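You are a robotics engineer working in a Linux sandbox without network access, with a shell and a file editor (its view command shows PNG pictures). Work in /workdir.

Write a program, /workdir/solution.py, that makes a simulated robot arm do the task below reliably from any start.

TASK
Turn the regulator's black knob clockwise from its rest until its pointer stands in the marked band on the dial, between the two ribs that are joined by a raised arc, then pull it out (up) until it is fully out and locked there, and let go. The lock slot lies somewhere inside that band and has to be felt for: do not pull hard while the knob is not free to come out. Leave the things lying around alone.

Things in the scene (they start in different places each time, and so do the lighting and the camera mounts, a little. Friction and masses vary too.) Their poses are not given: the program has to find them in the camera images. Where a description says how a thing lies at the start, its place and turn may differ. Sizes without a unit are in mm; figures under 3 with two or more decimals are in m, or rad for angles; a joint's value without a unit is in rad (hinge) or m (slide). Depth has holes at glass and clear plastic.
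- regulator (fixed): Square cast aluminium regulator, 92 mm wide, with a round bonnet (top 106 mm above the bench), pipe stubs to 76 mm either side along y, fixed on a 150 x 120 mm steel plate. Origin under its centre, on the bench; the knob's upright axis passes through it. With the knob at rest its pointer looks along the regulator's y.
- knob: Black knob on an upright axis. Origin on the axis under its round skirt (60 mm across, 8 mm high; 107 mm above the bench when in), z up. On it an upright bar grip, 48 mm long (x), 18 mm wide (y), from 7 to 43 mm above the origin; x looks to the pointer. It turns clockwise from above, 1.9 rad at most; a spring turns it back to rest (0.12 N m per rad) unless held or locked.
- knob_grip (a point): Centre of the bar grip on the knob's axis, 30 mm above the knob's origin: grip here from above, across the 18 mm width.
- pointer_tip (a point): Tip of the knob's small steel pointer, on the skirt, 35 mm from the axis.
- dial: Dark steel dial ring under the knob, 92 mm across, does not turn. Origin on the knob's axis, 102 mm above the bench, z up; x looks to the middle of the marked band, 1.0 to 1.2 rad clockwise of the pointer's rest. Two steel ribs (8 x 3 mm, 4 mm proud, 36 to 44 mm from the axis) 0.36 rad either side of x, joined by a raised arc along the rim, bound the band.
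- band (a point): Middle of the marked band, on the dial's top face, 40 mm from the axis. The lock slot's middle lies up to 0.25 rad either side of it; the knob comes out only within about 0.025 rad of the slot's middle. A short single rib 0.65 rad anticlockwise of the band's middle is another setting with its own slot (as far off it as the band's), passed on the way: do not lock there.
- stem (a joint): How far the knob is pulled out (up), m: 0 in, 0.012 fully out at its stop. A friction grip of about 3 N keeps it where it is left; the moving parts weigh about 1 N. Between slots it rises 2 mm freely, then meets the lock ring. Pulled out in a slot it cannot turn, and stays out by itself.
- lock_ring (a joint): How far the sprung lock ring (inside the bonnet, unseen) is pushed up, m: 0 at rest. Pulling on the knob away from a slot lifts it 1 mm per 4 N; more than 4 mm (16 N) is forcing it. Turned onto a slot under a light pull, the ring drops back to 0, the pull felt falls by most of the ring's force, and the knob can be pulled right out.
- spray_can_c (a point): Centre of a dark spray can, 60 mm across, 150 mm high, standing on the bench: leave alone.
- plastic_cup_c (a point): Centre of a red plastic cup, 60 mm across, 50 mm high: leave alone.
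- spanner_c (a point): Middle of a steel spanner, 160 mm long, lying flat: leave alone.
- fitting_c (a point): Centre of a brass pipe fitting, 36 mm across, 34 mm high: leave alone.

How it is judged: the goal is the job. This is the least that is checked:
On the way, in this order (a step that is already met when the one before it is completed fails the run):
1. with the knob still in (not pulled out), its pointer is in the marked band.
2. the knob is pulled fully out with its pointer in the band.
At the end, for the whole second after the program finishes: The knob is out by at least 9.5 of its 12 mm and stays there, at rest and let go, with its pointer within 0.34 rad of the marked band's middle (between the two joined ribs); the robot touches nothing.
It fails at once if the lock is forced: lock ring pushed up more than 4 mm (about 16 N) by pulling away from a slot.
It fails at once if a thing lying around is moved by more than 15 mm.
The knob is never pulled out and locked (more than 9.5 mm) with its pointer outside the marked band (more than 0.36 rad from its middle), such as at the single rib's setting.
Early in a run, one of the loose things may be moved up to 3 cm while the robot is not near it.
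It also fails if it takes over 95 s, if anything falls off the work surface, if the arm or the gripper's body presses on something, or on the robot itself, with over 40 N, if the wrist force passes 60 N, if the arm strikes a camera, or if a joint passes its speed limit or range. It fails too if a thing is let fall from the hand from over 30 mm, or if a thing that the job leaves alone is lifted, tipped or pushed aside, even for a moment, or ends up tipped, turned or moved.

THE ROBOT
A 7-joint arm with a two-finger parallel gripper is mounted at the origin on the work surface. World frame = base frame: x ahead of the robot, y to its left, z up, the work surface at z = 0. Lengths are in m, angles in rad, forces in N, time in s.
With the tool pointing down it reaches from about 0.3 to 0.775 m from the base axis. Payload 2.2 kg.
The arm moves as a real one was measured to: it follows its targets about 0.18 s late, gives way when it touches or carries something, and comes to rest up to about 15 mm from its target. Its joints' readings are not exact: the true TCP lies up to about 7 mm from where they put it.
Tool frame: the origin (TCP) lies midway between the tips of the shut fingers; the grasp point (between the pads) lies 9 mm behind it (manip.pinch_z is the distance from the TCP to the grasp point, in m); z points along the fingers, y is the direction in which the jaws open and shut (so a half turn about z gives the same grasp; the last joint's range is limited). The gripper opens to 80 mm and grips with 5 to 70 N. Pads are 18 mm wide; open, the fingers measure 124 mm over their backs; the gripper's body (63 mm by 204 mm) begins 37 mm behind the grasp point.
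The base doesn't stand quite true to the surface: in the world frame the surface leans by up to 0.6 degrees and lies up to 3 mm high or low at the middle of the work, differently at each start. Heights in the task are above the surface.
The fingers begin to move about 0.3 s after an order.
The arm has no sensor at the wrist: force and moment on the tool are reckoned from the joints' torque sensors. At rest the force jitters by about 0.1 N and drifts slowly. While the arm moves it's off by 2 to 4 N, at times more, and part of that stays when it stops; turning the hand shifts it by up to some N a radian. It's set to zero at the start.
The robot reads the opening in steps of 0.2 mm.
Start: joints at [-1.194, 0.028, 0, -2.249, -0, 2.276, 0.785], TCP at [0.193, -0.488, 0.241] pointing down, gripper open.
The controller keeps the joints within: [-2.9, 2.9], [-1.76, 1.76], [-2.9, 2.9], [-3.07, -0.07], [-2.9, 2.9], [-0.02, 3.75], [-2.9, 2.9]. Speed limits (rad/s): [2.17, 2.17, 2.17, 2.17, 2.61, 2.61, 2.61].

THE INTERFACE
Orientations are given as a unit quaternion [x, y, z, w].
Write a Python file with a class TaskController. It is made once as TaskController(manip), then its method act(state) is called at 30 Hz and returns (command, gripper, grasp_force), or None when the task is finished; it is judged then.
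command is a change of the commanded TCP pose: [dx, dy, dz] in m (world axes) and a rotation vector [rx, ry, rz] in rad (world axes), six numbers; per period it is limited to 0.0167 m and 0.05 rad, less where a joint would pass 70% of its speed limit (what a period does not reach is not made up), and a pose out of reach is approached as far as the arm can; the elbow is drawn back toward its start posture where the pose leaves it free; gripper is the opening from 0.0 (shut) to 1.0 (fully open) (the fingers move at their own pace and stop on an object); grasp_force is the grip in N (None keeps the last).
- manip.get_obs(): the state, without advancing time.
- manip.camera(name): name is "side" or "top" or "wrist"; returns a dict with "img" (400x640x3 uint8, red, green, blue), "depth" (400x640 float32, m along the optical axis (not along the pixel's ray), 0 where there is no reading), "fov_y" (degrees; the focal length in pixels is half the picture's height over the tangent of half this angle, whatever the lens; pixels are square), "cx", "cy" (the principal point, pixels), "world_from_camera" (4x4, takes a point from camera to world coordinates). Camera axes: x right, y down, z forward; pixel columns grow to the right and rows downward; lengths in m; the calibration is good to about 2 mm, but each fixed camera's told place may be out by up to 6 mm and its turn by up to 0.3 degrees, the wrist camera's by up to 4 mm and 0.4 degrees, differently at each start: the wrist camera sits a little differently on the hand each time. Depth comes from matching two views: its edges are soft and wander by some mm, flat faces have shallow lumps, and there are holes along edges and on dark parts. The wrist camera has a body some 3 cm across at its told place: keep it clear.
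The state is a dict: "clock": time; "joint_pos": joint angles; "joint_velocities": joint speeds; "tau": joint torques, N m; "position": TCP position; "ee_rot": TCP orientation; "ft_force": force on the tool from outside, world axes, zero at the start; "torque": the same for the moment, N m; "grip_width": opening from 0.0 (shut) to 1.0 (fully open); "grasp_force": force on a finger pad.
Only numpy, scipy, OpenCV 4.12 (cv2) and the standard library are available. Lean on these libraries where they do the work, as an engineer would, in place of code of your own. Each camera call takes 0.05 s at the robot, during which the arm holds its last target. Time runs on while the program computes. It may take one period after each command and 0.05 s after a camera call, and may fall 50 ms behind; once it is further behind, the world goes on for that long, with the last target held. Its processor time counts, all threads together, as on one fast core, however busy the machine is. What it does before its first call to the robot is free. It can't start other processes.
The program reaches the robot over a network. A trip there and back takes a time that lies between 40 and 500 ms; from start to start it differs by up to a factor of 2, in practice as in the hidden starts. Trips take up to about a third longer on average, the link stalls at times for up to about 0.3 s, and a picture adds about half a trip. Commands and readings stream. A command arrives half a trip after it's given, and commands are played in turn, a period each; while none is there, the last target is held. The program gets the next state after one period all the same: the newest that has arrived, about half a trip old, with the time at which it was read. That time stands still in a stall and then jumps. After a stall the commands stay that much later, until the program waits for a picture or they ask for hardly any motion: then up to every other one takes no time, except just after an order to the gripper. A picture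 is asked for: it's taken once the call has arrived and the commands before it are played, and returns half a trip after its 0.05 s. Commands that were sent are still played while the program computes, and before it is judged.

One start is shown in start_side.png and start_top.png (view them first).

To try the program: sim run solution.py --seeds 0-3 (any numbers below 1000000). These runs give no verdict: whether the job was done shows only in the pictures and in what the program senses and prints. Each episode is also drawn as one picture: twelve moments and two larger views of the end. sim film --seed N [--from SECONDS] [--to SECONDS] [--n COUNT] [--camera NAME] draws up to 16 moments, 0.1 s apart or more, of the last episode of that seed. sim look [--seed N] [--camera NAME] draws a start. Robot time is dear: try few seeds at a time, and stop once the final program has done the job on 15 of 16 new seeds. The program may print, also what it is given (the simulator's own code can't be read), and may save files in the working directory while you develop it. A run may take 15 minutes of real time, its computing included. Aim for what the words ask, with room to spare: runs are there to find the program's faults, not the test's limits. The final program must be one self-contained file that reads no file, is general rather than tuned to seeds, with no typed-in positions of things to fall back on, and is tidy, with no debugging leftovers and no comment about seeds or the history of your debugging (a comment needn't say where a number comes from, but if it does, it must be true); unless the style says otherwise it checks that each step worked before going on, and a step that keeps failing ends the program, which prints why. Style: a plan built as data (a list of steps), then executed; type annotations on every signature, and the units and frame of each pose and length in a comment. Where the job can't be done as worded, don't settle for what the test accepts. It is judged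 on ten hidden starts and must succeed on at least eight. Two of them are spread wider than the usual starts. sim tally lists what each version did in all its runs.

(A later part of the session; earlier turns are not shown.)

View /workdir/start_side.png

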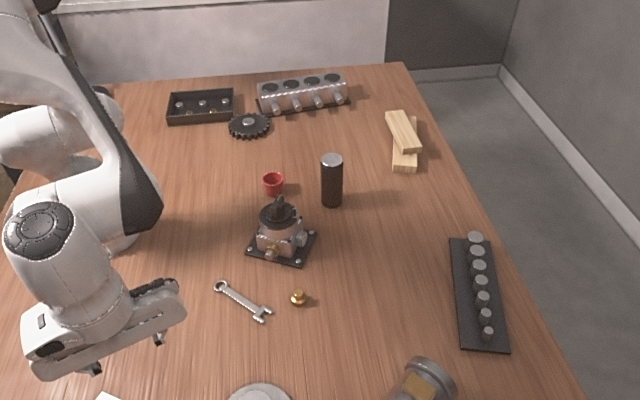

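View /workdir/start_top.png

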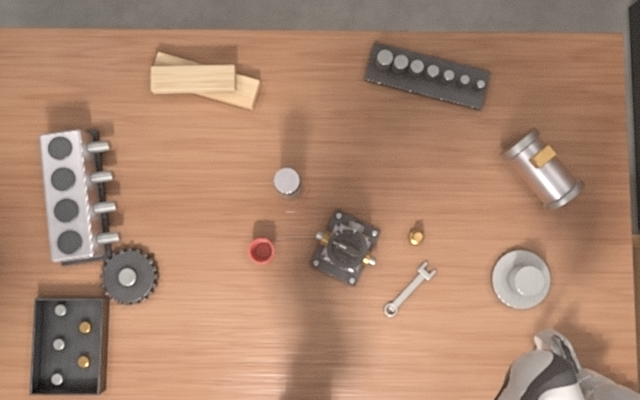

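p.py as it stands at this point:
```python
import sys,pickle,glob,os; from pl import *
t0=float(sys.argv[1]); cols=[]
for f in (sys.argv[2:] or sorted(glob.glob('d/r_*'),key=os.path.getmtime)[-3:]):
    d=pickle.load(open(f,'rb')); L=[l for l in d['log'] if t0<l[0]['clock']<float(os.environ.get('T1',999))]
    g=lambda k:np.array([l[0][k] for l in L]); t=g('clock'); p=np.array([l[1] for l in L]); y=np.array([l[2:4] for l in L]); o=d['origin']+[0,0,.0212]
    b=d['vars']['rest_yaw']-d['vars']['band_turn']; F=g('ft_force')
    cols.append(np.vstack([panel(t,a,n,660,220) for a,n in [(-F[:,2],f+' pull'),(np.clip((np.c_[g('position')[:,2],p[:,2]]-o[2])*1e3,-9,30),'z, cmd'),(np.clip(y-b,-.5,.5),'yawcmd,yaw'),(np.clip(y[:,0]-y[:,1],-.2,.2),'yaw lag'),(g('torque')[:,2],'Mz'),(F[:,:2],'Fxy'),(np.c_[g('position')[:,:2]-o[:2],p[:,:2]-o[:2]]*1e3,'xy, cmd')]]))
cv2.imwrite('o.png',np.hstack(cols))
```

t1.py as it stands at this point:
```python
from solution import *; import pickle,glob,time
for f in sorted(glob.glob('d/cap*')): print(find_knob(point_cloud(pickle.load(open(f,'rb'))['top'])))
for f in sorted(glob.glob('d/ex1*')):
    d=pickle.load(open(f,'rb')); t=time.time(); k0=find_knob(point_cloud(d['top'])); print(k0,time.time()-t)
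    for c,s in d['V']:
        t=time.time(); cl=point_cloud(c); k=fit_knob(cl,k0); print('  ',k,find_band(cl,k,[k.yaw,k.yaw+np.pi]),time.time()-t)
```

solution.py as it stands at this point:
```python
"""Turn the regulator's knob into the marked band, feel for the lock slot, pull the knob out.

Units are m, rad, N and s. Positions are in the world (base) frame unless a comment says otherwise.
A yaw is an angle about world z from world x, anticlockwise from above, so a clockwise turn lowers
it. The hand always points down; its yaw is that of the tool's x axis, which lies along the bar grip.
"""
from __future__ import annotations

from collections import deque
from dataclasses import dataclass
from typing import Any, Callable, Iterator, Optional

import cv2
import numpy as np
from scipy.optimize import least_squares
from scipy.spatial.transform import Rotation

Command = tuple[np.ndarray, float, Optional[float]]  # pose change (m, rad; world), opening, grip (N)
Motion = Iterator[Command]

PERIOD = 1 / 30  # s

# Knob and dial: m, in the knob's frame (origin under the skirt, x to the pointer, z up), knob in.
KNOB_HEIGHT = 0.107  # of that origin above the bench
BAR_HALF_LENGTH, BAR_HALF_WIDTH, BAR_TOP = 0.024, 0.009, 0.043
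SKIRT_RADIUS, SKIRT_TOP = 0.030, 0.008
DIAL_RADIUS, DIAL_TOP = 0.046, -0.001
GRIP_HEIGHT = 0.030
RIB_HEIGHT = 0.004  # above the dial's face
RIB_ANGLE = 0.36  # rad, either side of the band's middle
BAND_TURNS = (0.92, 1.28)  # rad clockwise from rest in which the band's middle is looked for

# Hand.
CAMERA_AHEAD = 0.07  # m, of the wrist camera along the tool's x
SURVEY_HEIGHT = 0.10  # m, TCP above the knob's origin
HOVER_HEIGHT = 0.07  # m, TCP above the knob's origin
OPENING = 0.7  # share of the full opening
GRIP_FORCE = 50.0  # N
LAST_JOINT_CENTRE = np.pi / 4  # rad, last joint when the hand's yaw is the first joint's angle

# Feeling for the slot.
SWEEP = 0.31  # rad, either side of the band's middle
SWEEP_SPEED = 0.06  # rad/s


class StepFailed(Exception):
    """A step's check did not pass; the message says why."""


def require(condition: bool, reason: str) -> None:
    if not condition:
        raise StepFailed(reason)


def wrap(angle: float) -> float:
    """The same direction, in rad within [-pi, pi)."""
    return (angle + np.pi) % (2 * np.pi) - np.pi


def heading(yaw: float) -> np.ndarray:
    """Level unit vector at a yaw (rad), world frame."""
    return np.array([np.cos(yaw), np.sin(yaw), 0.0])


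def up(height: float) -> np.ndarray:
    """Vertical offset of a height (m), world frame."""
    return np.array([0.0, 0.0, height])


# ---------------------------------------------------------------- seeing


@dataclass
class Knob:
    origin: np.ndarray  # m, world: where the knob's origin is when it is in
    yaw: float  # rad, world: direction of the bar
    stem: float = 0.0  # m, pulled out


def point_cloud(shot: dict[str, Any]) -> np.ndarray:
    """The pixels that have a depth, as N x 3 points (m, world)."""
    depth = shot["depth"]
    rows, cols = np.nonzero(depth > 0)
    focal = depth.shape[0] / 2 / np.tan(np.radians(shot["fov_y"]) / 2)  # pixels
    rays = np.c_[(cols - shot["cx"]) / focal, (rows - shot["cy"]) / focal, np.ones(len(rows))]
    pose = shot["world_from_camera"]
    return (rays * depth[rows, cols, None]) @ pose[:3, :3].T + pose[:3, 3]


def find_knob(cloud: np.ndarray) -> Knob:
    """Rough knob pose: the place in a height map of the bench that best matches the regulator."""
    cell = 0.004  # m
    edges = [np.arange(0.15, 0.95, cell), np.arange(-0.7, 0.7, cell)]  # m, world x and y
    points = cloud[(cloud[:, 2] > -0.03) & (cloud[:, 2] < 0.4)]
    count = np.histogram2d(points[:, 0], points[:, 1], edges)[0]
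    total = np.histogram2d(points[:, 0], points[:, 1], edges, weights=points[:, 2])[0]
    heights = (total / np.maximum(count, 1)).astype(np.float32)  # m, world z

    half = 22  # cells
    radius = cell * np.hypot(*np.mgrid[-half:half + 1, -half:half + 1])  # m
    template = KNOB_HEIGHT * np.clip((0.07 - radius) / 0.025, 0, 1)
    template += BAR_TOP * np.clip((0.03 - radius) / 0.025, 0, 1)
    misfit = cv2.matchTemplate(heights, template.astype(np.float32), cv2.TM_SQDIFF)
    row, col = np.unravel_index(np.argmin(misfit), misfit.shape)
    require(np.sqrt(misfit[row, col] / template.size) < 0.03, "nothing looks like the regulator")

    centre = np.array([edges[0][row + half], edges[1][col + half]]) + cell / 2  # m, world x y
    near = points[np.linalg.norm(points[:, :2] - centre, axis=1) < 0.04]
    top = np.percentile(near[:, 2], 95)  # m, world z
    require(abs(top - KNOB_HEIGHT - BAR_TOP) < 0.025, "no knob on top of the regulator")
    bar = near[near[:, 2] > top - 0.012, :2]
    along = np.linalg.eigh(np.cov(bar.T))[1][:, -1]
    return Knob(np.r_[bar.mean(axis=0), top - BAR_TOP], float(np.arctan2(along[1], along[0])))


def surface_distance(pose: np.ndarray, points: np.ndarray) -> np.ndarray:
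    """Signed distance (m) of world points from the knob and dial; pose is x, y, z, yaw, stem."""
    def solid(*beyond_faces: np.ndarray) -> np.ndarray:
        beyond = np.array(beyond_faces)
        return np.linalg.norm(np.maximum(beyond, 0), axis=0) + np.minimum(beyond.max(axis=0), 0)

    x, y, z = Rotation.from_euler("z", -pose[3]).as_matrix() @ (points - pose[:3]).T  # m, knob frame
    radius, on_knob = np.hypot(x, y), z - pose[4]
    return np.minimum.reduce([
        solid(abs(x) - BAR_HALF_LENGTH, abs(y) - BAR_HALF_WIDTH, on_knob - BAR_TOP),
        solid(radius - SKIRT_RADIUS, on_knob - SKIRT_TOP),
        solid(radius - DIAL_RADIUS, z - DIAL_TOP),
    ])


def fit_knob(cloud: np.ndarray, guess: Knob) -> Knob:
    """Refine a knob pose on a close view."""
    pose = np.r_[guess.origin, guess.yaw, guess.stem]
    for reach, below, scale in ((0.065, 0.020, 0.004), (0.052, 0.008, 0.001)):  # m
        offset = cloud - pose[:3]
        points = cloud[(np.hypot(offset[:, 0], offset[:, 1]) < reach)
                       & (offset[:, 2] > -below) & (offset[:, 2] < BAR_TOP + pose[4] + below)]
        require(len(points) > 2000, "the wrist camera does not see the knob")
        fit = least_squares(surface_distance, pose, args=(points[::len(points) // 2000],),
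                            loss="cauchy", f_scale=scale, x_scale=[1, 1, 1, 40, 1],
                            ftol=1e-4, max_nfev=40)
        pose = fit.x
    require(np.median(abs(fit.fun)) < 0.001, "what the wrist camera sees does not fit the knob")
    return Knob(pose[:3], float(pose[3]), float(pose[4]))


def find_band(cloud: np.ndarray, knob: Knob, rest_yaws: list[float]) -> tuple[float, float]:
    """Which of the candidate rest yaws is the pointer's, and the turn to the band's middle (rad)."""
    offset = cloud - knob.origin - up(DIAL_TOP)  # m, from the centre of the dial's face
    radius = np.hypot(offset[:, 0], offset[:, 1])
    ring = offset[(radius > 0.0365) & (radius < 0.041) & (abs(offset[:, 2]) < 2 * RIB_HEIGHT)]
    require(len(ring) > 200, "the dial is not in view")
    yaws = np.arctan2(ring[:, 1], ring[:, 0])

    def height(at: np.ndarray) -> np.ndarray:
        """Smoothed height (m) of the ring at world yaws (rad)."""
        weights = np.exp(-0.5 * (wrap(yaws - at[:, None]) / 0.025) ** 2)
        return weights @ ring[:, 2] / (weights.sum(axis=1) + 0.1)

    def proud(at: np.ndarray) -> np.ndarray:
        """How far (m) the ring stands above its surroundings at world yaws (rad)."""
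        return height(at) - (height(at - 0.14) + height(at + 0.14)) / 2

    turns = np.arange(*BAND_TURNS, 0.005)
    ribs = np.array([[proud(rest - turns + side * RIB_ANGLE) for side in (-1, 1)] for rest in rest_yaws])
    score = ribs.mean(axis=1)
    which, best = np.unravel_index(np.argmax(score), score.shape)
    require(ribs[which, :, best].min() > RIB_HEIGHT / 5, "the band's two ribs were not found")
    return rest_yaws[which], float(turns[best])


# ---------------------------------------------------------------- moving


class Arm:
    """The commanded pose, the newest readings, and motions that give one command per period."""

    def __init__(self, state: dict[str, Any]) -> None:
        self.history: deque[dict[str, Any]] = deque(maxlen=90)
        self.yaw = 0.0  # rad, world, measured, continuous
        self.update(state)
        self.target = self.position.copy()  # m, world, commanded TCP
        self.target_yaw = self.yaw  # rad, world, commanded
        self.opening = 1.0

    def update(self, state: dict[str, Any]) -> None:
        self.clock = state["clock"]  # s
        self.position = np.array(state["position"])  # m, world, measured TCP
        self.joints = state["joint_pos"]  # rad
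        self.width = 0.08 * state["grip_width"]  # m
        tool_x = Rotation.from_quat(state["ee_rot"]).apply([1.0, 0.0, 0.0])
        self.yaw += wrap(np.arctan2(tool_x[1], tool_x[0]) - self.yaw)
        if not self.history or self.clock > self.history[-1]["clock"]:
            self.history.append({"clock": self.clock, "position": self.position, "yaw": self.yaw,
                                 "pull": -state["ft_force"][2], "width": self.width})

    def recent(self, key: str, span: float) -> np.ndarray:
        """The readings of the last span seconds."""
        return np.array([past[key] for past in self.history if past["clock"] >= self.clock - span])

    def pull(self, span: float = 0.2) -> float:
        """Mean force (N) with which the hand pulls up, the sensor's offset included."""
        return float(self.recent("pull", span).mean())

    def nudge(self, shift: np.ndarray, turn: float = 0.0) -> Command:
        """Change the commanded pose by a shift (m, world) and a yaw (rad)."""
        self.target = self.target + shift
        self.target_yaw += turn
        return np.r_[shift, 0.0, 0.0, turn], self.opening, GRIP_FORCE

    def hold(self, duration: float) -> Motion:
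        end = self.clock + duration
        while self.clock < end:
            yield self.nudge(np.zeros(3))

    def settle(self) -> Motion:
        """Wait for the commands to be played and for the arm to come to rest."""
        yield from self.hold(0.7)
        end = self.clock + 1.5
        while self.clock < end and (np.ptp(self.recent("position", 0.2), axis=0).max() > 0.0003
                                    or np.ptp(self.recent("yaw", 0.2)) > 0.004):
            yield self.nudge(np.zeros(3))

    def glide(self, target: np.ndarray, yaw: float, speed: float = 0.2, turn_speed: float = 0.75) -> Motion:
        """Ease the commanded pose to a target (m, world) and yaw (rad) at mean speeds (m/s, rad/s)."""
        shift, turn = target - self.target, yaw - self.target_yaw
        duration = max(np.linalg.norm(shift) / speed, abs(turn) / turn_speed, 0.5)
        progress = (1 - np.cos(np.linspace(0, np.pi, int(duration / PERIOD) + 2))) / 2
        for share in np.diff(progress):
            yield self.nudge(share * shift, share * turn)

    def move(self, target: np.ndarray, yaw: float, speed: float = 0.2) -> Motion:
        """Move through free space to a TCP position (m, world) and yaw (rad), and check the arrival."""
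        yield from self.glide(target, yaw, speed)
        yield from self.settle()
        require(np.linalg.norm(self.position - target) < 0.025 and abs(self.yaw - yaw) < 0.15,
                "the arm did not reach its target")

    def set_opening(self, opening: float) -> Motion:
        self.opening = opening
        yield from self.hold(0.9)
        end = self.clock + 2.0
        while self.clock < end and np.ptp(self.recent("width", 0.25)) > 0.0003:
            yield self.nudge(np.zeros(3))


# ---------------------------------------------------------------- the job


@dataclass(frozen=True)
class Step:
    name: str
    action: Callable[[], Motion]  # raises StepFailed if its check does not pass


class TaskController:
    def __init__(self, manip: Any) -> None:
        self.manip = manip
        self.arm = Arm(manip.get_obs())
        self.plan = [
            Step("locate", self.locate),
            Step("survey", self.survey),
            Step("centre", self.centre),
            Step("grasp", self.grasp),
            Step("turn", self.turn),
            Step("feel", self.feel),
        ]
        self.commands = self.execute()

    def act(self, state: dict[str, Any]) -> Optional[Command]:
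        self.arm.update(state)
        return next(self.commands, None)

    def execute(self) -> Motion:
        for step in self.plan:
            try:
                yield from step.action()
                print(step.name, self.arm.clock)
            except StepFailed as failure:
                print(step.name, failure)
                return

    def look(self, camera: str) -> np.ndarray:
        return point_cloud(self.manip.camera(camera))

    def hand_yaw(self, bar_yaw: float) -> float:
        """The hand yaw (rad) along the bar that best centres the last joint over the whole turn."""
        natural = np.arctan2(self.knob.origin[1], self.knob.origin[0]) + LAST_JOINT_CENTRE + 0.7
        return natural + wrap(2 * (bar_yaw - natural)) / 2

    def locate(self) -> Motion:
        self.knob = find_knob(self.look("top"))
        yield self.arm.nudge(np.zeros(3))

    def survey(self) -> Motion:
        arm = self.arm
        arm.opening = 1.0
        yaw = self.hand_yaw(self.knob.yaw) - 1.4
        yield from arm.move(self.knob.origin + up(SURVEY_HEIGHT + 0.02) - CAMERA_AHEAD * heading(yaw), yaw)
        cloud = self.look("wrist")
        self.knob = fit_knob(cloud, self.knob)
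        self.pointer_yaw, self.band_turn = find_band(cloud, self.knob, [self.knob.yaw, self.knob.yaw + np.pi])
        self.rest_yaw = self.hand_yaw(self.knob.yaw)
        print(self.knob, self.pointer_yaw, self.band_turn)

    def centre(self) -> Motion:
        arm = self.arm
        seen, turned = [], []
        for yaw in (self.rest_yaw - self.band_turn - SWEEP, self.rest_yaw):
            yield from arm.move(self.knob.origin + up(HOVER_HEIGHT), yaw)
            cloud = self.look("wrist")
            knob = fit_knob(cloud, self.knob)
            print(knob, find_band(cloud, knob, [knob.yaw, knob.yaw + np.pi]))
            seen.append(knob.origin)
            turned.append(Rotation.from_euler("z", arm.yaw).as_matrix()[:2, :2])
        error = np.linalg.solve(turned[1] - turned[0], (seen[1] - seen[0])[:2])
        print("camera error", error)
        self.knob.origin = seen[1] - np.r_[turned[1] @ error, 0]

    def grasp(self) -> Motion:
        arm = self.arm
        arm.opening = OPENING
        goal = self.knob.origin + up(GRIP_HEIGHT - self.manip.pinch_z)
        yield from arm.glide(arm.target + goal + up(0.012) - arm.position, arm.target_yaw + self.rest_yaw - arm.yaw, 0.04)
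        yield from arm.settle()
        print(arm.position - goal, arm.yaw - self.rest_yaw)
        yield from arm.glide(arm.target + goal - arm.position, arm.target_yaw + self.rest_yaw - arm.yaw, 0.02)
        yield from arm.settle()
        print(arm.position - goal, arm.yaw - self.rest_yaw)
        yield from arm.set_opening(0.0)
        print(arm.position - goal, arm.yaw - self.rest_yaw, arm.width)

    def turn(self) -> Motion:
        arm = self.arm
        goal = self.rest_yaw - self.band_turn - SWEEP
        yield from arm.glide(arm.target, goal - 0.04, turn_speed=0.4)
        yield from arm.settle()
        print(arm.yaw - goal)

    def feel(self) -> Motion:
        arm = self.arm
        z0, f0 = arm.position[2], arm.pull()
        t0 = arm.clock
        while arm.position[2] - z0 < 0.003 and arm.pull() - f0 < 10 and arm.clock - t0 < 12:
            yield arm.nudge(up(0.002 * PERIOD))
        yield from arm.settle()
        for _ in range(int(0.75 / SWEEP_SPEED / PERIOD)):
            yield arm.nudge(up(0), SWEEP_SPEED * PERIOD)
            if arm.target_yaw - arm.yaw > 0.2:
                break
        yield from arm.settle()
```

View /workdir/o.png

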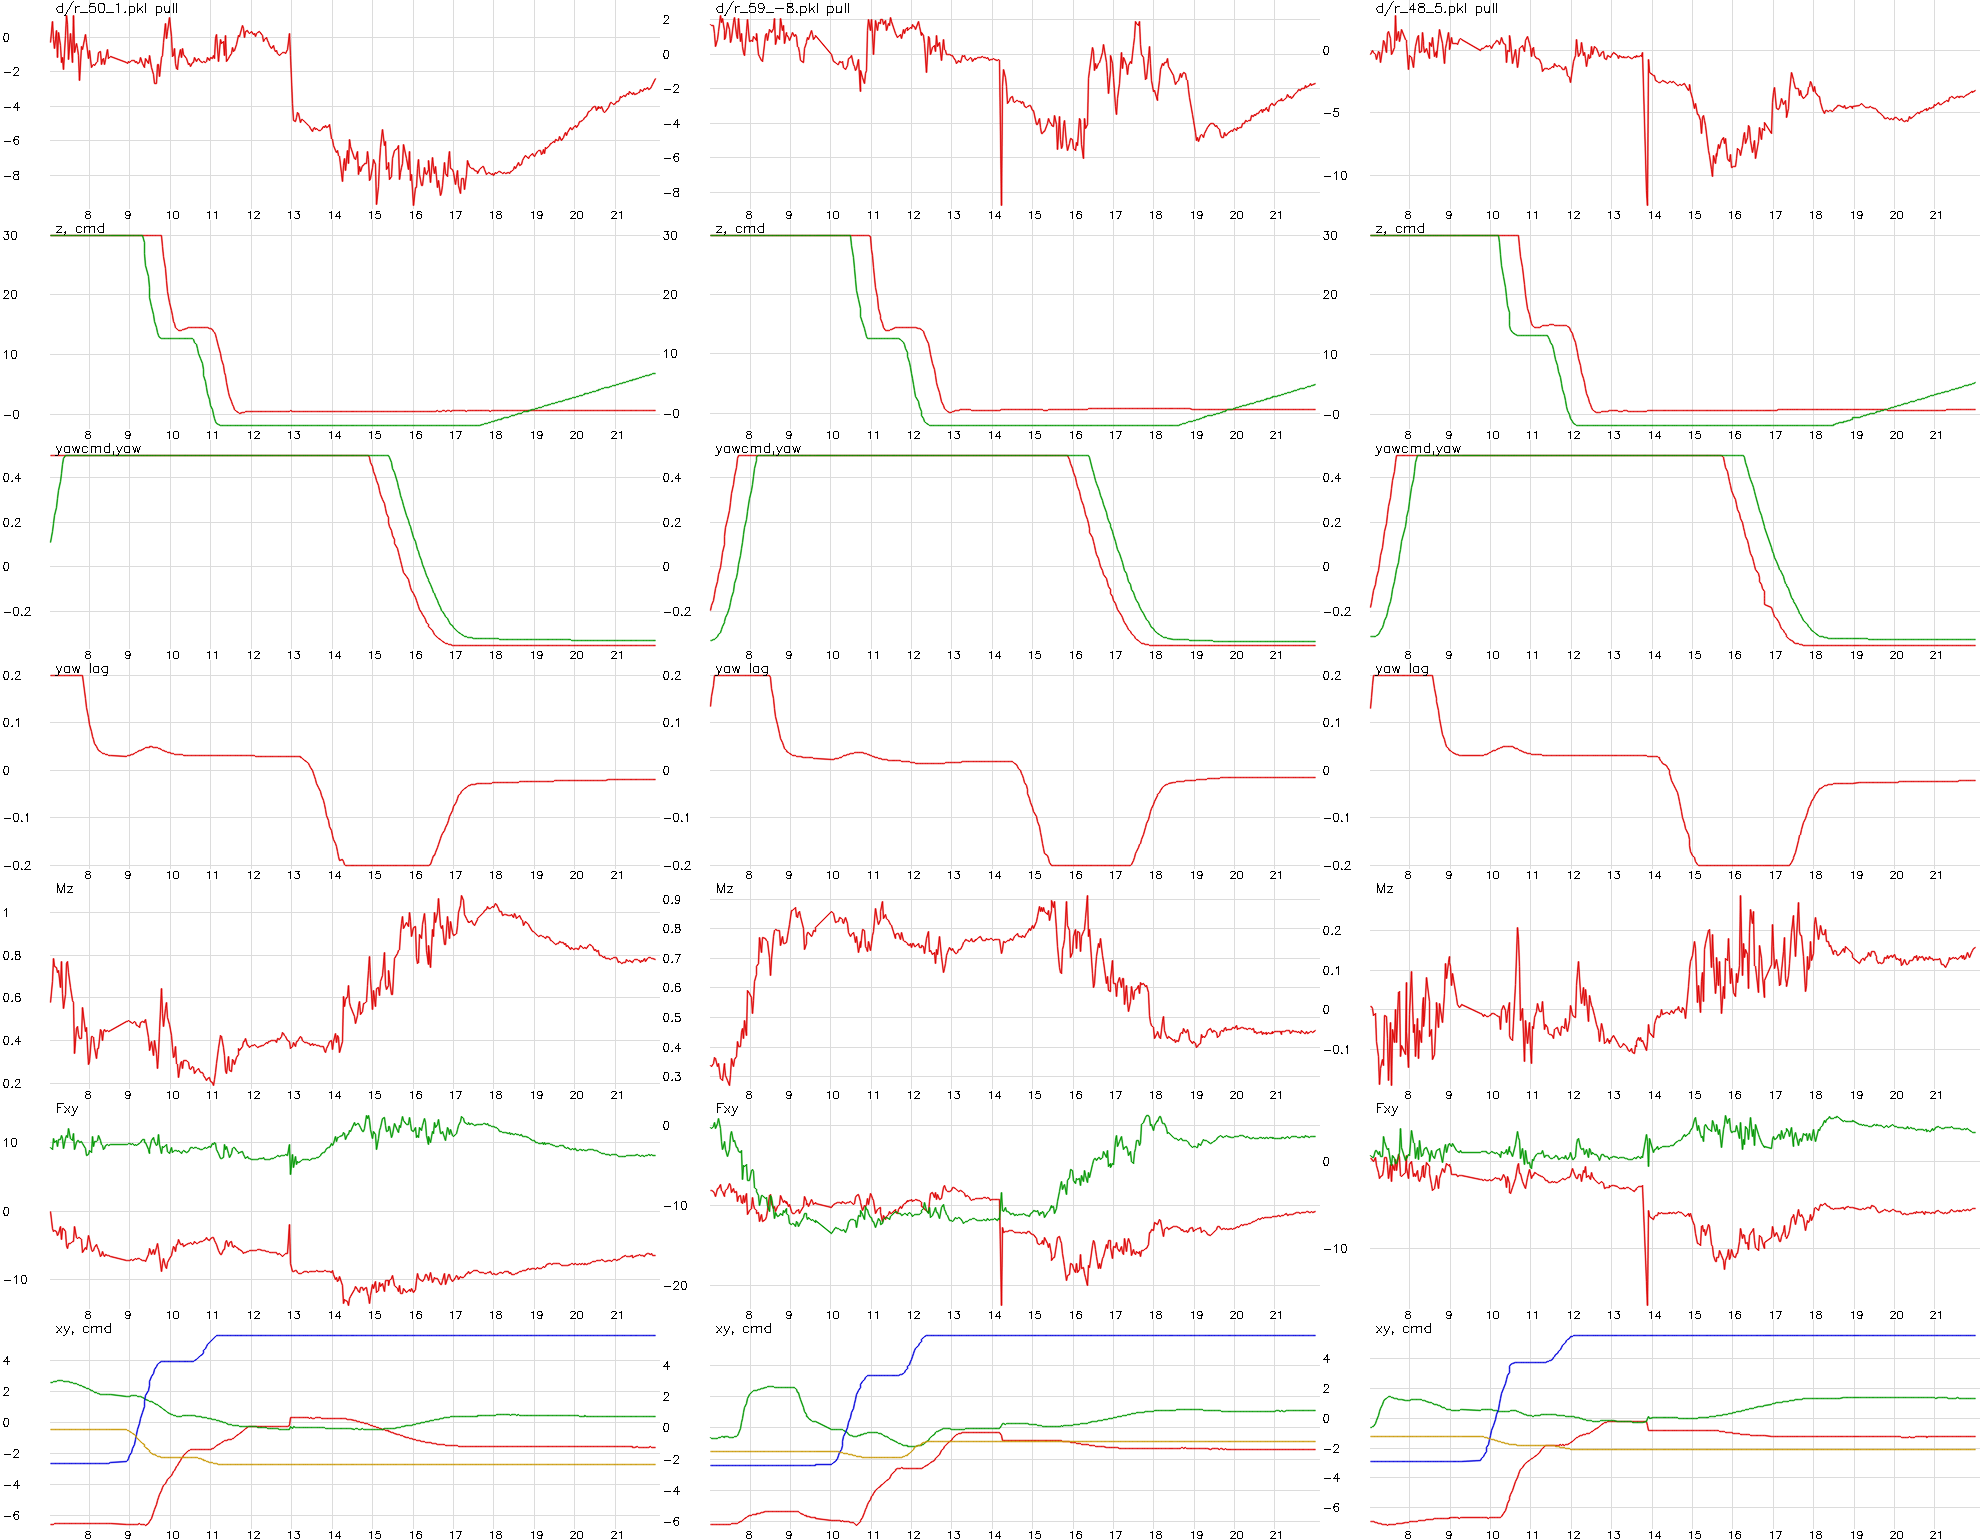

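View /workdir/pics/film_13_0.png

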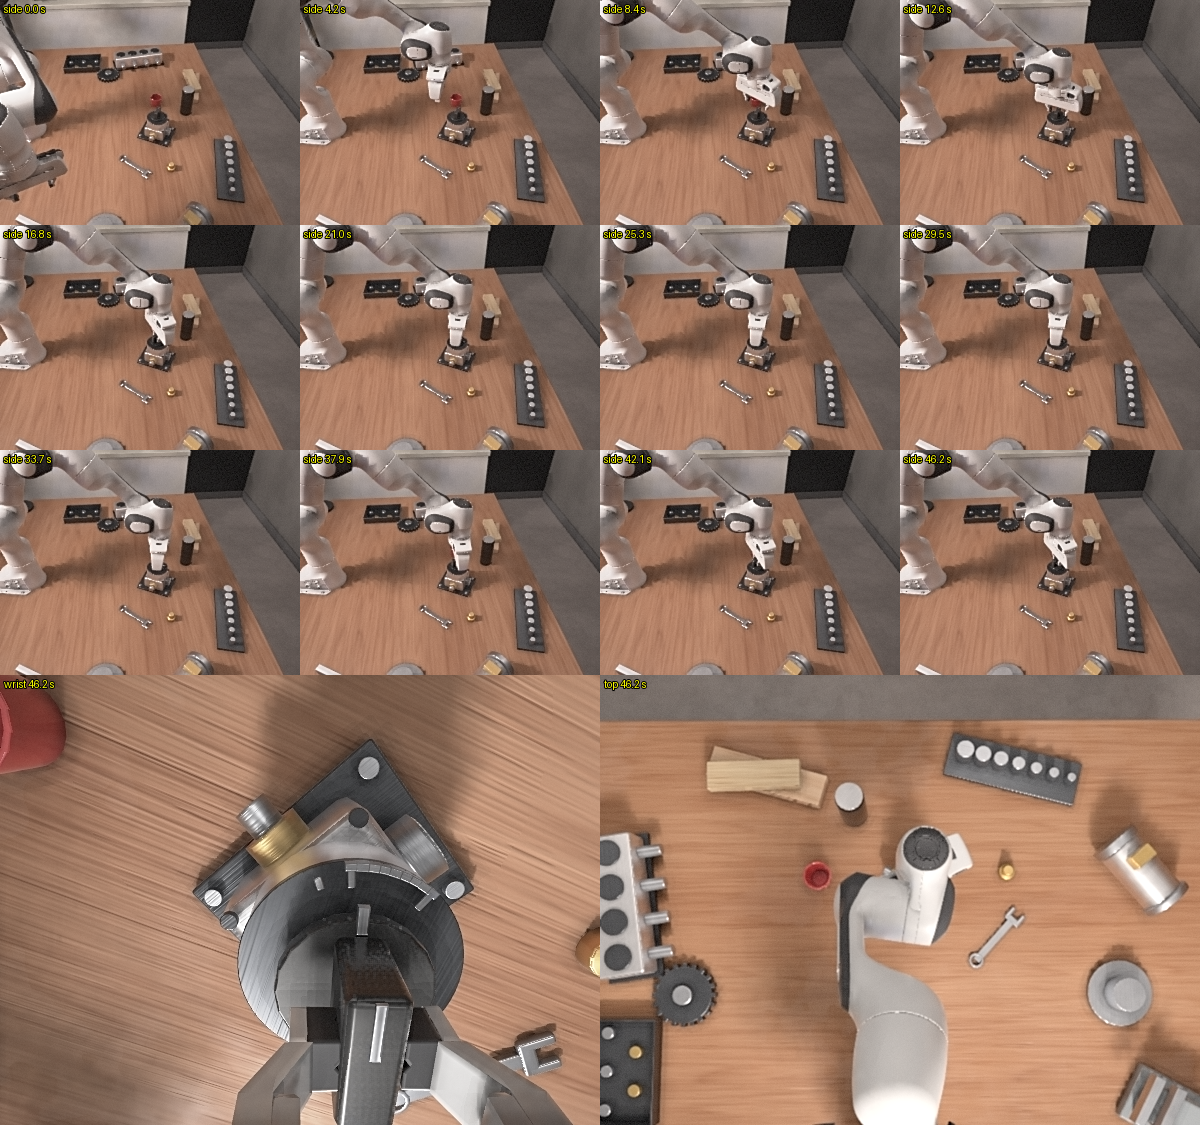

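```bash
cd /workdir; python3 - <<'E'
s=open('solution.py').read()
a=s.index('# Hand.'); b=s.index('class StepFailed')
s=s[:a]+'''# Hand.
CAMERA_AHEAD = 0.07  # m, of the wrist camera along the tool's x
SURVEY_HEIGHT = 0.12  # m, TCP above the knob's origin, camera over the knob
HOVER_HEIGHT = 0.07  # m, TCP above the knob's origin, fingers over the knob
OPENING = 0.7  # share of the full opening, when the fingers are beside the bar
GRIP_FORCE = 50.0  # N
LAST_JOINT_CENTRE = np.pi / 4  # rad, hand yaw less the arm's bearing with the last joint at zero

# Feeling for the slot. A rise is the height of the gripped knob over its seat, m.
SWEEP_FROM, SWEEP_TO = -0.33, 0.29  # rad, anticlockwise from the band's middle
SWEEP_SPEED = 0.06  # rad/s
LIFT_SPEED = 0.004  # m/s, of the commanded height; the arm gives way, so this ramps the pull
FEEL_RISE = 0.003  # the free 2 mm and 1 mm of lock ring
SLOT_JUMP = 0.001  # m, sudden further rise when the ring drops
SLOT_WALL_MOMENT = 0.7  # N m, sudden resistance to the turn when the knob is caught in the slot
FREE_RISE = 0.0065  # more than the lock ring allows
OUT_RISE = 0.0105  # counts as out; the stop is at 0.012
LIGHT_PULL = 11.0  # N, the most while the lock ring may be in the way, friction and weight included
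STOP_PULL = 10.0  # N, pull that shows the knob is against its stop
FIRM_PULL = 18.0  # N, the most once the knob is past the lock ring
MAX_LIFT = 0.06  # m, the most that the commanded height goes above its value at the seat

ATTEMPTS = 3  # per step
LAST_RETRY = 65.0  # s, after this there is no time left to try again


'''+s[b:]
s=s.replace('''    centre = np.array([edges[0][row + half], edges[1][col + half]]) + cell / 2  # m, world x y
    near = points[np.linalg.norm(points[:, :2] - centre, axis=1) < 0.04]
    top = np.percentile(near[:, 2], 95)  # m, world z
    require(abs(top - KNOB_HEIGHT - BAR_TOP) < 0.025, "no knob on top of the regulator")
    bar = near[near[:, 2] > top - 0.012, :2]
    along = np.linalg.eigh(np.cov(bar.T))[1][:, -1]
    return Knob(np.r_[bar.mean(axis=0), top - BAR_TOP], float(np.arctan2(along[1], along[0])))
''','''    top, yaw = find_bar(points, np.array([edges[0][row + half], edges[1][col + half]]) + cell / 2)
    return Knob(top - up(BAR_TOP), yaw)
''')
s=s.replace('''def find_knob(''','''def find_bar(cloud: np.ndarray, centre: np.ndarray) -> tuple[np.ndarray, float]:
    """Rough middle of the bar's top (m, world) and its yaw (rad), near a centre (m, world x y)."""
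    near = cloud[np.linalg.norm(cloud[:, :2] - centre, axis=1) < 0.035]
    require(len(near) > 100, "no depth on the knob")
    top = np.percentile(near[:, 2], 95)  # m, world z
    require(abs(top - KNOB_HEIGHT - BAR_TOP) < 0.035, "no knob on top of the regulator")
    bar = near[abs(near[:, 2] - top) < 0.012, :2]
    along = np.linalg.eigh(np.cov(bar.T))[1][:, -1]
    return np.r_[bar.mean(axis=0), top], float(np.arctan2(along[1], along[0]))


def find_knob(''')
s=s.replace('''def find_band(cloud: np.ndarray, knob: Knob, rest_yaws: list[float]) -> tuple[float, float]:
    """Which of the candidate rest yaws is the pointer's, and the turn to the band's middle (rad)."""''','''def find_band(cloud: np.ndarray, knob: Knob) -> float:
    """Clockwise turn (rad) from the knob's rest to the band's middle, from the ribs' relief."""''')
s=s.replace('''    ribs = np.array([[proud(rest - turns + side * RIB_ANGLE) for side in (-1, 1)] for rest in rest_yaws])
    score = ribs.mean(axis=1)
    which, best = np.unravel_index(np.argmax(score), score.shape)
    require(ribs[which, :, best].min() > RIB_HEIGHT / 5, "the band's two ribs were not found")
    return rest_yaws[which], float(turns[best])''','''    ribs = np.array([[proud(pointer - turns + side * RIB_ANGLE) for side in (-1, 1)]
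                     for pointer in (knob.yaw, knob.yaw + np.pi)])  # the pointer is at either end
    score = ribs.mean(axis=1)
    end, best = np.unravel_index(np.argmax(score), score.shape)
    require(ribs[end, :, best].min() > RIB_HEIGHT / 5, "the band's two ribs were not found")
    return float(turns[best])''')
s=s.replace('''def heading(''','''def along_bar(bar_yaw: float, near: float) -> float:
    """Of the two opposite yaws along a bar, the one closest to another yaw (all rad, world)."""
    return near + wrap(2 * (bar_yaw - near)) / 2


def heading(''')
s=s.replace('''        self.joints = state["joint_pos"]  # rad
''','')
s=s.replace('''            self.history.append({"clock": self.clock, "position": self.position, "yaw": self.yaw,
                                 "pull": -state["ft_force"][2], "width": self.width})''','''            self.history.append({"clock": self.clock, "position": self.position, "yaw": self.yaw,
                                 "pull": -state["ft_force"][2], "moment": state["torque"][2],
                                 "width": self.width})''')
s=s.replace('''    def pull(self, span: float = 0.2) -> float:
        """Mean force (N) with which the hand pulls up, the sensor's offset included."""
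        return float(self.recent("pull", span).mean())
''','''    def zero_pull(self) -> None:
        """Take the present reading, with the hand free and at rest, as no pull."""
        self.pull_offset = float(self.recent("pull", 0.4).mean())

    def pull(self) -> float:
        """Smoothed force (N) with which the hand pulls up."""
        return float(self.recent("pull", 0.2).mean()) - self.pull_offset
''')
s=s.replace('''        self.opening = 1.0

    def update''','''        self.opening = 1.0
        self.pull_offset = 0.0  # N

    def update''')
s=s.replace('''    def move(self, target: np.ndarray, yaw: float, speed: float = 0.2) -> Motion:''','''    def move(self, target: np.ndarray, yaw: float) -> Motion:''').replace("yield from self.glide(target, yaw, speed)","yield from self.glide(target, yaw)")
s=s.replace('''    def set_opening(self, opening: float) -> Motion:
''','''    def correct(self, target: np.ndarray, yaw: float, speed: float) -> Motion:
        """Shift the command by what the readings lack of a TCP position (m, world) and yaw (rad)."""
        yield from self.glide(self.target + target - self.position, self.target_yaw + yaw - self.yaw, speed)
        yield from self.settle()

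    def set_opening(self, opening: float) -> Motion:
        """Order an opening (0 to 1) and wait until the fingers stand still."""
''')
a=s.index('@dataclass(frozen=True)')
s=s[:a]+'''@dataclass(frozen=True)
class Step:
    name: str
    action: Callable[[], Motion]  # raises StepFailed if its check does not pass
    retry_from: str  # the step at which the plan resumes after a failure


class TaskController:
    def __init__(self, manip: Any) -> None:
        self.manip = manip
        self.arm = Arm(manip.get_obs())
        self.knob: Knob  # as last seen; from the survey on, its yaw is the hand's when gripping it
        self.rest_yaw: float  # rad, world: hand yaw with the knob at rest
        self.band_yaw: float  # rad, world: hand yaw with the pointer in the band's middle
        self.seat: float  # m, world z: measured TCP with the knob gripped and in
        self.seat_target: np.ndarray  # m, world: commanded TCP with the knob gripped and in
        self.commands = self.execute([
            Step("locate", self.locate, retry_from="locate"),
            Step("survey", self.survey, retry_from="survey"),
            Step("centre", self.centre, retry_from="centre"),
            Step("grasp", self.grasp, retry_from="centre"),
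            Step("turn", self.turn, retry_from="turn"),
            Step("load", self.load, retry_from="turn"),
            Step("feel", self.feel, retry_from="turn"),
            Step("pull out", self.pull_out, retry_from="turn"),
            Step("let go", self.let_go, retry_from="let go"),
            Step("inspect", self.inspect, retry_from="grasp"),
        ])

    def act(self, state: dict[str, Any]) -> Optional[Command]:
        self.arm.update(state)
        return next(self.commands, None)

    def execute(self, plan: list[Step]) -> Motion:
        names = [step.name for step in plan]
        failures: Counter[str] = Counter()
        index = 0
        while index < len(plan):
            step = plan[index]
            try:
                yield from step.action()
                index += 1
            except StepFailed as failure:
                failures[step.name] += 1
                print(f"{self.arm.clock:.1f} s: step '{step.name}' failed: {failure}")
                if failures[step.name] >= ATTEMPTS or self.arm.clock > LAST_RETRY:
                    print(f"Giving up at step '{step.name}': {failure}")
                    yield from self.abandon()
                    return
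                index = names.index(step.retry_from)
        print(f"Done: knob out {1000 * self.knob.stem:.1f} mm, pointer "
              f"{self.knob.yaw - self.band_yaw:+.2f} rad from the band's middle")

    def look(self, camera: str) -> np.ndarray:
        return point_cloud(self.manip.camera(camera))

    def rise(self) -> float:
        """Height (m) of the gripped knob over its seat."""
        return self.arm.position[2] - self.seat

    def check_grip(self) -> None:
        require(abs(self.arm.width - 2 * BAR_HALF_WIDTH) < 0.003, "the fingers do not hold the bar")

    def lift(self) -> Command:
        """One period of pulling a little harder."""
        require(self.arm.target[2] - self.seat_target[2] < MAX_LIFT, "the pull does not build up")
        return self.arm.nudge(up(LIFT_SPEED * PERIOD))

    def lower(self) -> Motion:
        """Put the gripped knob back on its seat."""
        if self.arm.target[2] > self.seat_target[2]:
            yield from self.arm.glide(self.seat_target, self.arm.target_yaw, speed=0.02)
            yield from self.arm.settle()

    def locate(self) -> Motion:
        """Find the knob from above, and pick the grip that keeps the last joint near mid-range."""
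        yield from self.arm.hold(0.1)
        self.knob = find_knob(self.look("top"))
        bearing = np.arctan2(self.knob.origin[1], self.knob.origin[0])  # rad, world
        self.knob.yaw = along_bar(self.knob.yaw, bearing + LAST_JOINT_CENTRE + BAND_TURNS[1] / 2)

    def survey(self) -> Motion:
        """Read the band off the dial with the wrist camera straight over the knob."""
        yaw = self.knob.yaw - BAND_TURNS[1]
        yield from self.arm.move(self.knob.origin + up(SURVEY_HEIGHT) - CAMERA_AHEAD * heading(yaw), yaw)
        cloud = self.look("wrist")
        self.knob = fit_knob(cloud, self.knob)
        self.rest_yaw = self.knob.yaw
        self.band_yaw = self.rest_yaw - find_band(cloud, self.knob)

    def centre(self) -> Motion:
        """Find the knob's axis from both ends of the turn.

        The camera's mounting error turns with the hand and the knob does not, which separates them.
        """
        seen, turned = [], []
        for yaw in (self.band_yaw + SWEEP_FROM, self.rest_yaw):
            yield from self.arm.move(self.knob.origin + up(HOVER_HEIGHT), yaw)
            seen.append(fit_knob(self.look("wrist"), self.knob).origin)  # m, world
            turned.append(Rotation.from_euler("z", self.arm.yaw).as_matrix()[:, :2])
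        error = np.linalg.solve((turned[1] - turned[0])[:2], (seen[1] - seen[0])[:2])  # m, hand's level axes
        require(np.linalg.norm(error) < 0.012, "the two views of the knob disagree")
        self.knob.origin = seen[1] - turned[1] @ error

    def grasp(self) -> Motion:
        """Come down over the bar in stages, taking out the arm's own error, and close on it."""
        arm, knob = self.arm, self.knob
        goal = knob.origin + up(knob.stem + GRIP_HEIGHT - self.manip.pinch_z)  # m, world, TCP
        arm.opening = OPENING
        yield from arm.correct(goal + up(0.012), knob.yaw, speed=0.04)
        for _ in range(3):
            yield from arm.correct(goal, knob.yaw, speed=0.02)
            miss = np.linalg.norm(arm.position - goal)  # m
            if miss < 0.0015:
                break
        try:
            require(miss < 0.004, "the fingers did not get down beside the bar")
            arm.zero_pull()
            yield from arm.set_opening(0.0)
            self.check_grip()
        except StepFailed:
            yield from self.let_go()
            raise
        self.seat = arm.position[2] - knob.stem
        self.seat_target = arm.target - up(2 * knob.stem)

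    def turn(self) -> Motion:
        """With the knob in, turn past the single rib and through the band to its far side."""
        arm = self.arm
        yield from self.lower()
        require(self.rise() < 0.002, "the knob is not on its seat")
        goal = self.band_yaw + SWEEP_FROM
        yield from arm.glide(arm.target, goal - 0.025, turn_speed=0.4)  # the wrist stops a little short
        yield from arm.settle()
        self.check_grip()
        require(abs(arm.yaw - goal) < 0.05, "the knob did not turn to the band's far side")

    def load(self) -> Motion:
        """Pull lightly, until the knob bears on the lock ring."""
        while self.rise() < FEEL_RISE and self.arm.pull() < LIGHT_PULL:
            yield self.lift()
        yield from self.arm.settle()
        require(self.rise() > 0.002, "the knob did not rise to the lock ring")

    def feel(self) -> Motion:
        """Turn slowly back through the band until the knob jumps up into the slot or is caught by it."""
        arm = self.arm
        while True:
            jump = arm.position[2] - arm.recent("position", 1.5)[:, 2].min()  # m
            resistance = np.median(arm.recent("moment", 3.0)) - arm.recent("moment", 0.2).mean()  # N m
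            if jump > SLOT_JUMP and arm.yaw > self.band_yaw + SWEEP_FROM + 0.02:
                break
            if resistance > SLOT_WALL_MOMENT or arm.target_yaw - arm.yaw > 0.2:
                yield from arm.glide(arm.target, arm.yaw - 0.03)  # off the slot's wall
                break
            require(arm.yaw < self.band_yaw + SWEEP_TO, "no slot was felt in the band")
            yield arm.nudge(np.zeros(3), SWEEP_SPEED * PERIOD)
        yield from arm.settle()

    def pull_out(self) -> Motion:
        """Pull the knob to its stop, only lightly until it is past the lock ring."""
        arm = self.arm
        require(abs(arm.yaw - self.band_yaw) < RIB_ANGLE - 0.03, "the slot felt is not in the band")
        while self.rise() < OUT_RISE or arm.pull() < STOP_PULL:
            if self.rise() < FREE_RISE:
                require(arm.pull() < LIGHT_PULL, "the knob is not free to come out")
            require(arm.pull() < FIRM_PULL, "the knob sticks on its way out")
            require(self.rise() < 0.018, "the fingers slip on the bar")
            yield self.lift()
        yield from arm.glide(arm.target - up(0.008), arm.target_yaw)  # ease off, still pulling
        yield from arm.settle()
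        require(self.rise() > OUT_RISE, "the knob did not stay out")

    def let_go(self) -> Motion:
        """Open the fingers and rise clear of the knob."""
        arm = self.arm
        yield from arm.set_opening(OPENING)
        require(arm.width > 2 * BAR_HALF_WIDTH + 0.02, "the fingers did not open")
        yield from arm.glide(self.knob.origin + up(HOVER_HEIGHT + 0.025), arm.target_yaw, speed=0.06)
        yield from arm.settle()

    def inspect(self) -> Motion:
        """See that the knob, left to itself, is out and points into the band."""
        yield from self.arm.hold(0.3)
        cloud, origin = self.look("wrist"), self.knob.origin
        top, yaw = find_bar(cloud[cloud[:, 2] < self.arm.position[2] - 0.015], origin[:2])
        seen = fit_knob(cloud, Knob(origin, along_bar(yaw, self.band_yaw), top[2] - BAR_TOP - origin[2]))
        self.knob = Knob(origin, seen.yaw, seen.stem)
        require(seen.stem > OUT_RISE, f"the knob is only {1000 * seen.stem:.1f} mm out")
        require(abs(seen.yaw - self.band_yaw) < RIB_ANGLE - 0.03, "the pointer is not in the band")

    def abandon(self) -> Motion:
        """If the knob is in the hand, bring it back to rest and let go, so that it cannot snap back."""
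        if self.arm.opening > 0:
            return
        yield from self.lower()
        if self.rise() < 0.002:
            yield from self.arm.glide(self.arm.target, self.rest_yaw)
        with suppress(StepFailed):
            yield from self.let_go()
'''
s=s.replace("from collections import deque\n","from collections import Counter, deque\nfrom contextlib import suppress\n")
open('solution.py','w').write(s)
E
sed -i 's/find_band(cl,k,\[k.yaw,k.yaw+np.pi\])/find_band(cl,k)/' t1.py; python3 t1.py | head -9; cat solution.py tail.py > dev.py; sim run dev.py --seeds 1,3,4; python3 p.py 12
```

View /workdir/o.png

```text
Knob(origin=array([ 0.59908292, -0.04093158,  0.10501794]), yaw=1.5730643968002629, stem=0.0)
Knob(origin=array([0.49002072, 0.02291687, 0.10190255]), yaw=2.010974379063162, stem=0.0)
Knob(origin=array([ 0.59376488, -0.08133431,  0.11073665]), yaw=1.1350610967044956, stem=0.0)
Knob(origin=array([0.48482596, 0.05619083, 0.10910161]), yaw=1.148384510637009, stem=0.0)
Knob(origin=array([0.48482596, 0.05619083, 0.10910161]), yaw=1.148384510637009, stem=0.0) 0.2905154228210449
   Knob(origin=array([0.48459825, 0.04910664, 0.10992328]), yaw=1.1778644744783684, stem=-0.00019633498711734497) 1.0950000000000002 0.38750529289245605
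   Knob(origin=array([0.48394724, 0.05146193, 0.10960257]), yaw=1.1706854995274176, stem=-0.00029356042634898986) 1.08 0.23610663414001465
   Knob(origin=array([0.48753806, 0.04905   , 0.10942636]), yaw=1.1726064591632444, stem=-0.00028346703671401066) 1.0750000000000002 0.2648923397064209
   Knob(origin=array([0.48708434, 0.04991491, 0.10923165]), yaw=1.164795274039544, stem=-0.00022672454808924283) 1.0750000000000002 0.414414644241333
seed 1: ran (42.75 s)
  peaks (forces smoothed over 0.04 s; joint_speed as a share of its limit): {'wrist_N': 12.89, 'joint_speed': 0.44}
  printed:
    Done: knob out 12.0 mm, pointer +0.12 rad from the band's middle
    /workdir/d/r_50_1.pkl
seed 3: ran (37.82 s)
  peaks (forces smoothed over 0.04 s; joint_speed as a share of its limit): {'wrist_N': 11.72, 'joint_speed': 0.42}
  printed:
    Done: knob out 11.4 mm, pointer -0.22 rad from the band's middle
    /workdir/d/r_60_-4.pkl
seed 4: ran (37.0 s, 0.05 s of it while the program computed)
  peaks (forces smoothed over 0.04 s; joint_speed as a share of its limit): {'wrist_N': 8.32, 'joint_speed': 0.42}
  printed:
    Done: knob out 11.7 mm, pointer -0.18 rad from the band's middle
    /workdir/d/r_59_0.pkl
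seed 1 drawn, picture: /workdir/pics/film_16_1.png
seed 3 drawn, picture: /workdir/pics/film_16_3.png
seed 4 drawn, picture: /workdir/pics/film_16_4.png
3 run
Traceback (most recent call last):
  File "/workdir/p.py", line 6, in <module>
    b=d['vars']['rest_yaw']-d['vars']['band_turn']; F=g('ft_force')
                            ~~~~~~~~~^^^^^^^^^^^^^
KeyError: 'band_turn'
```

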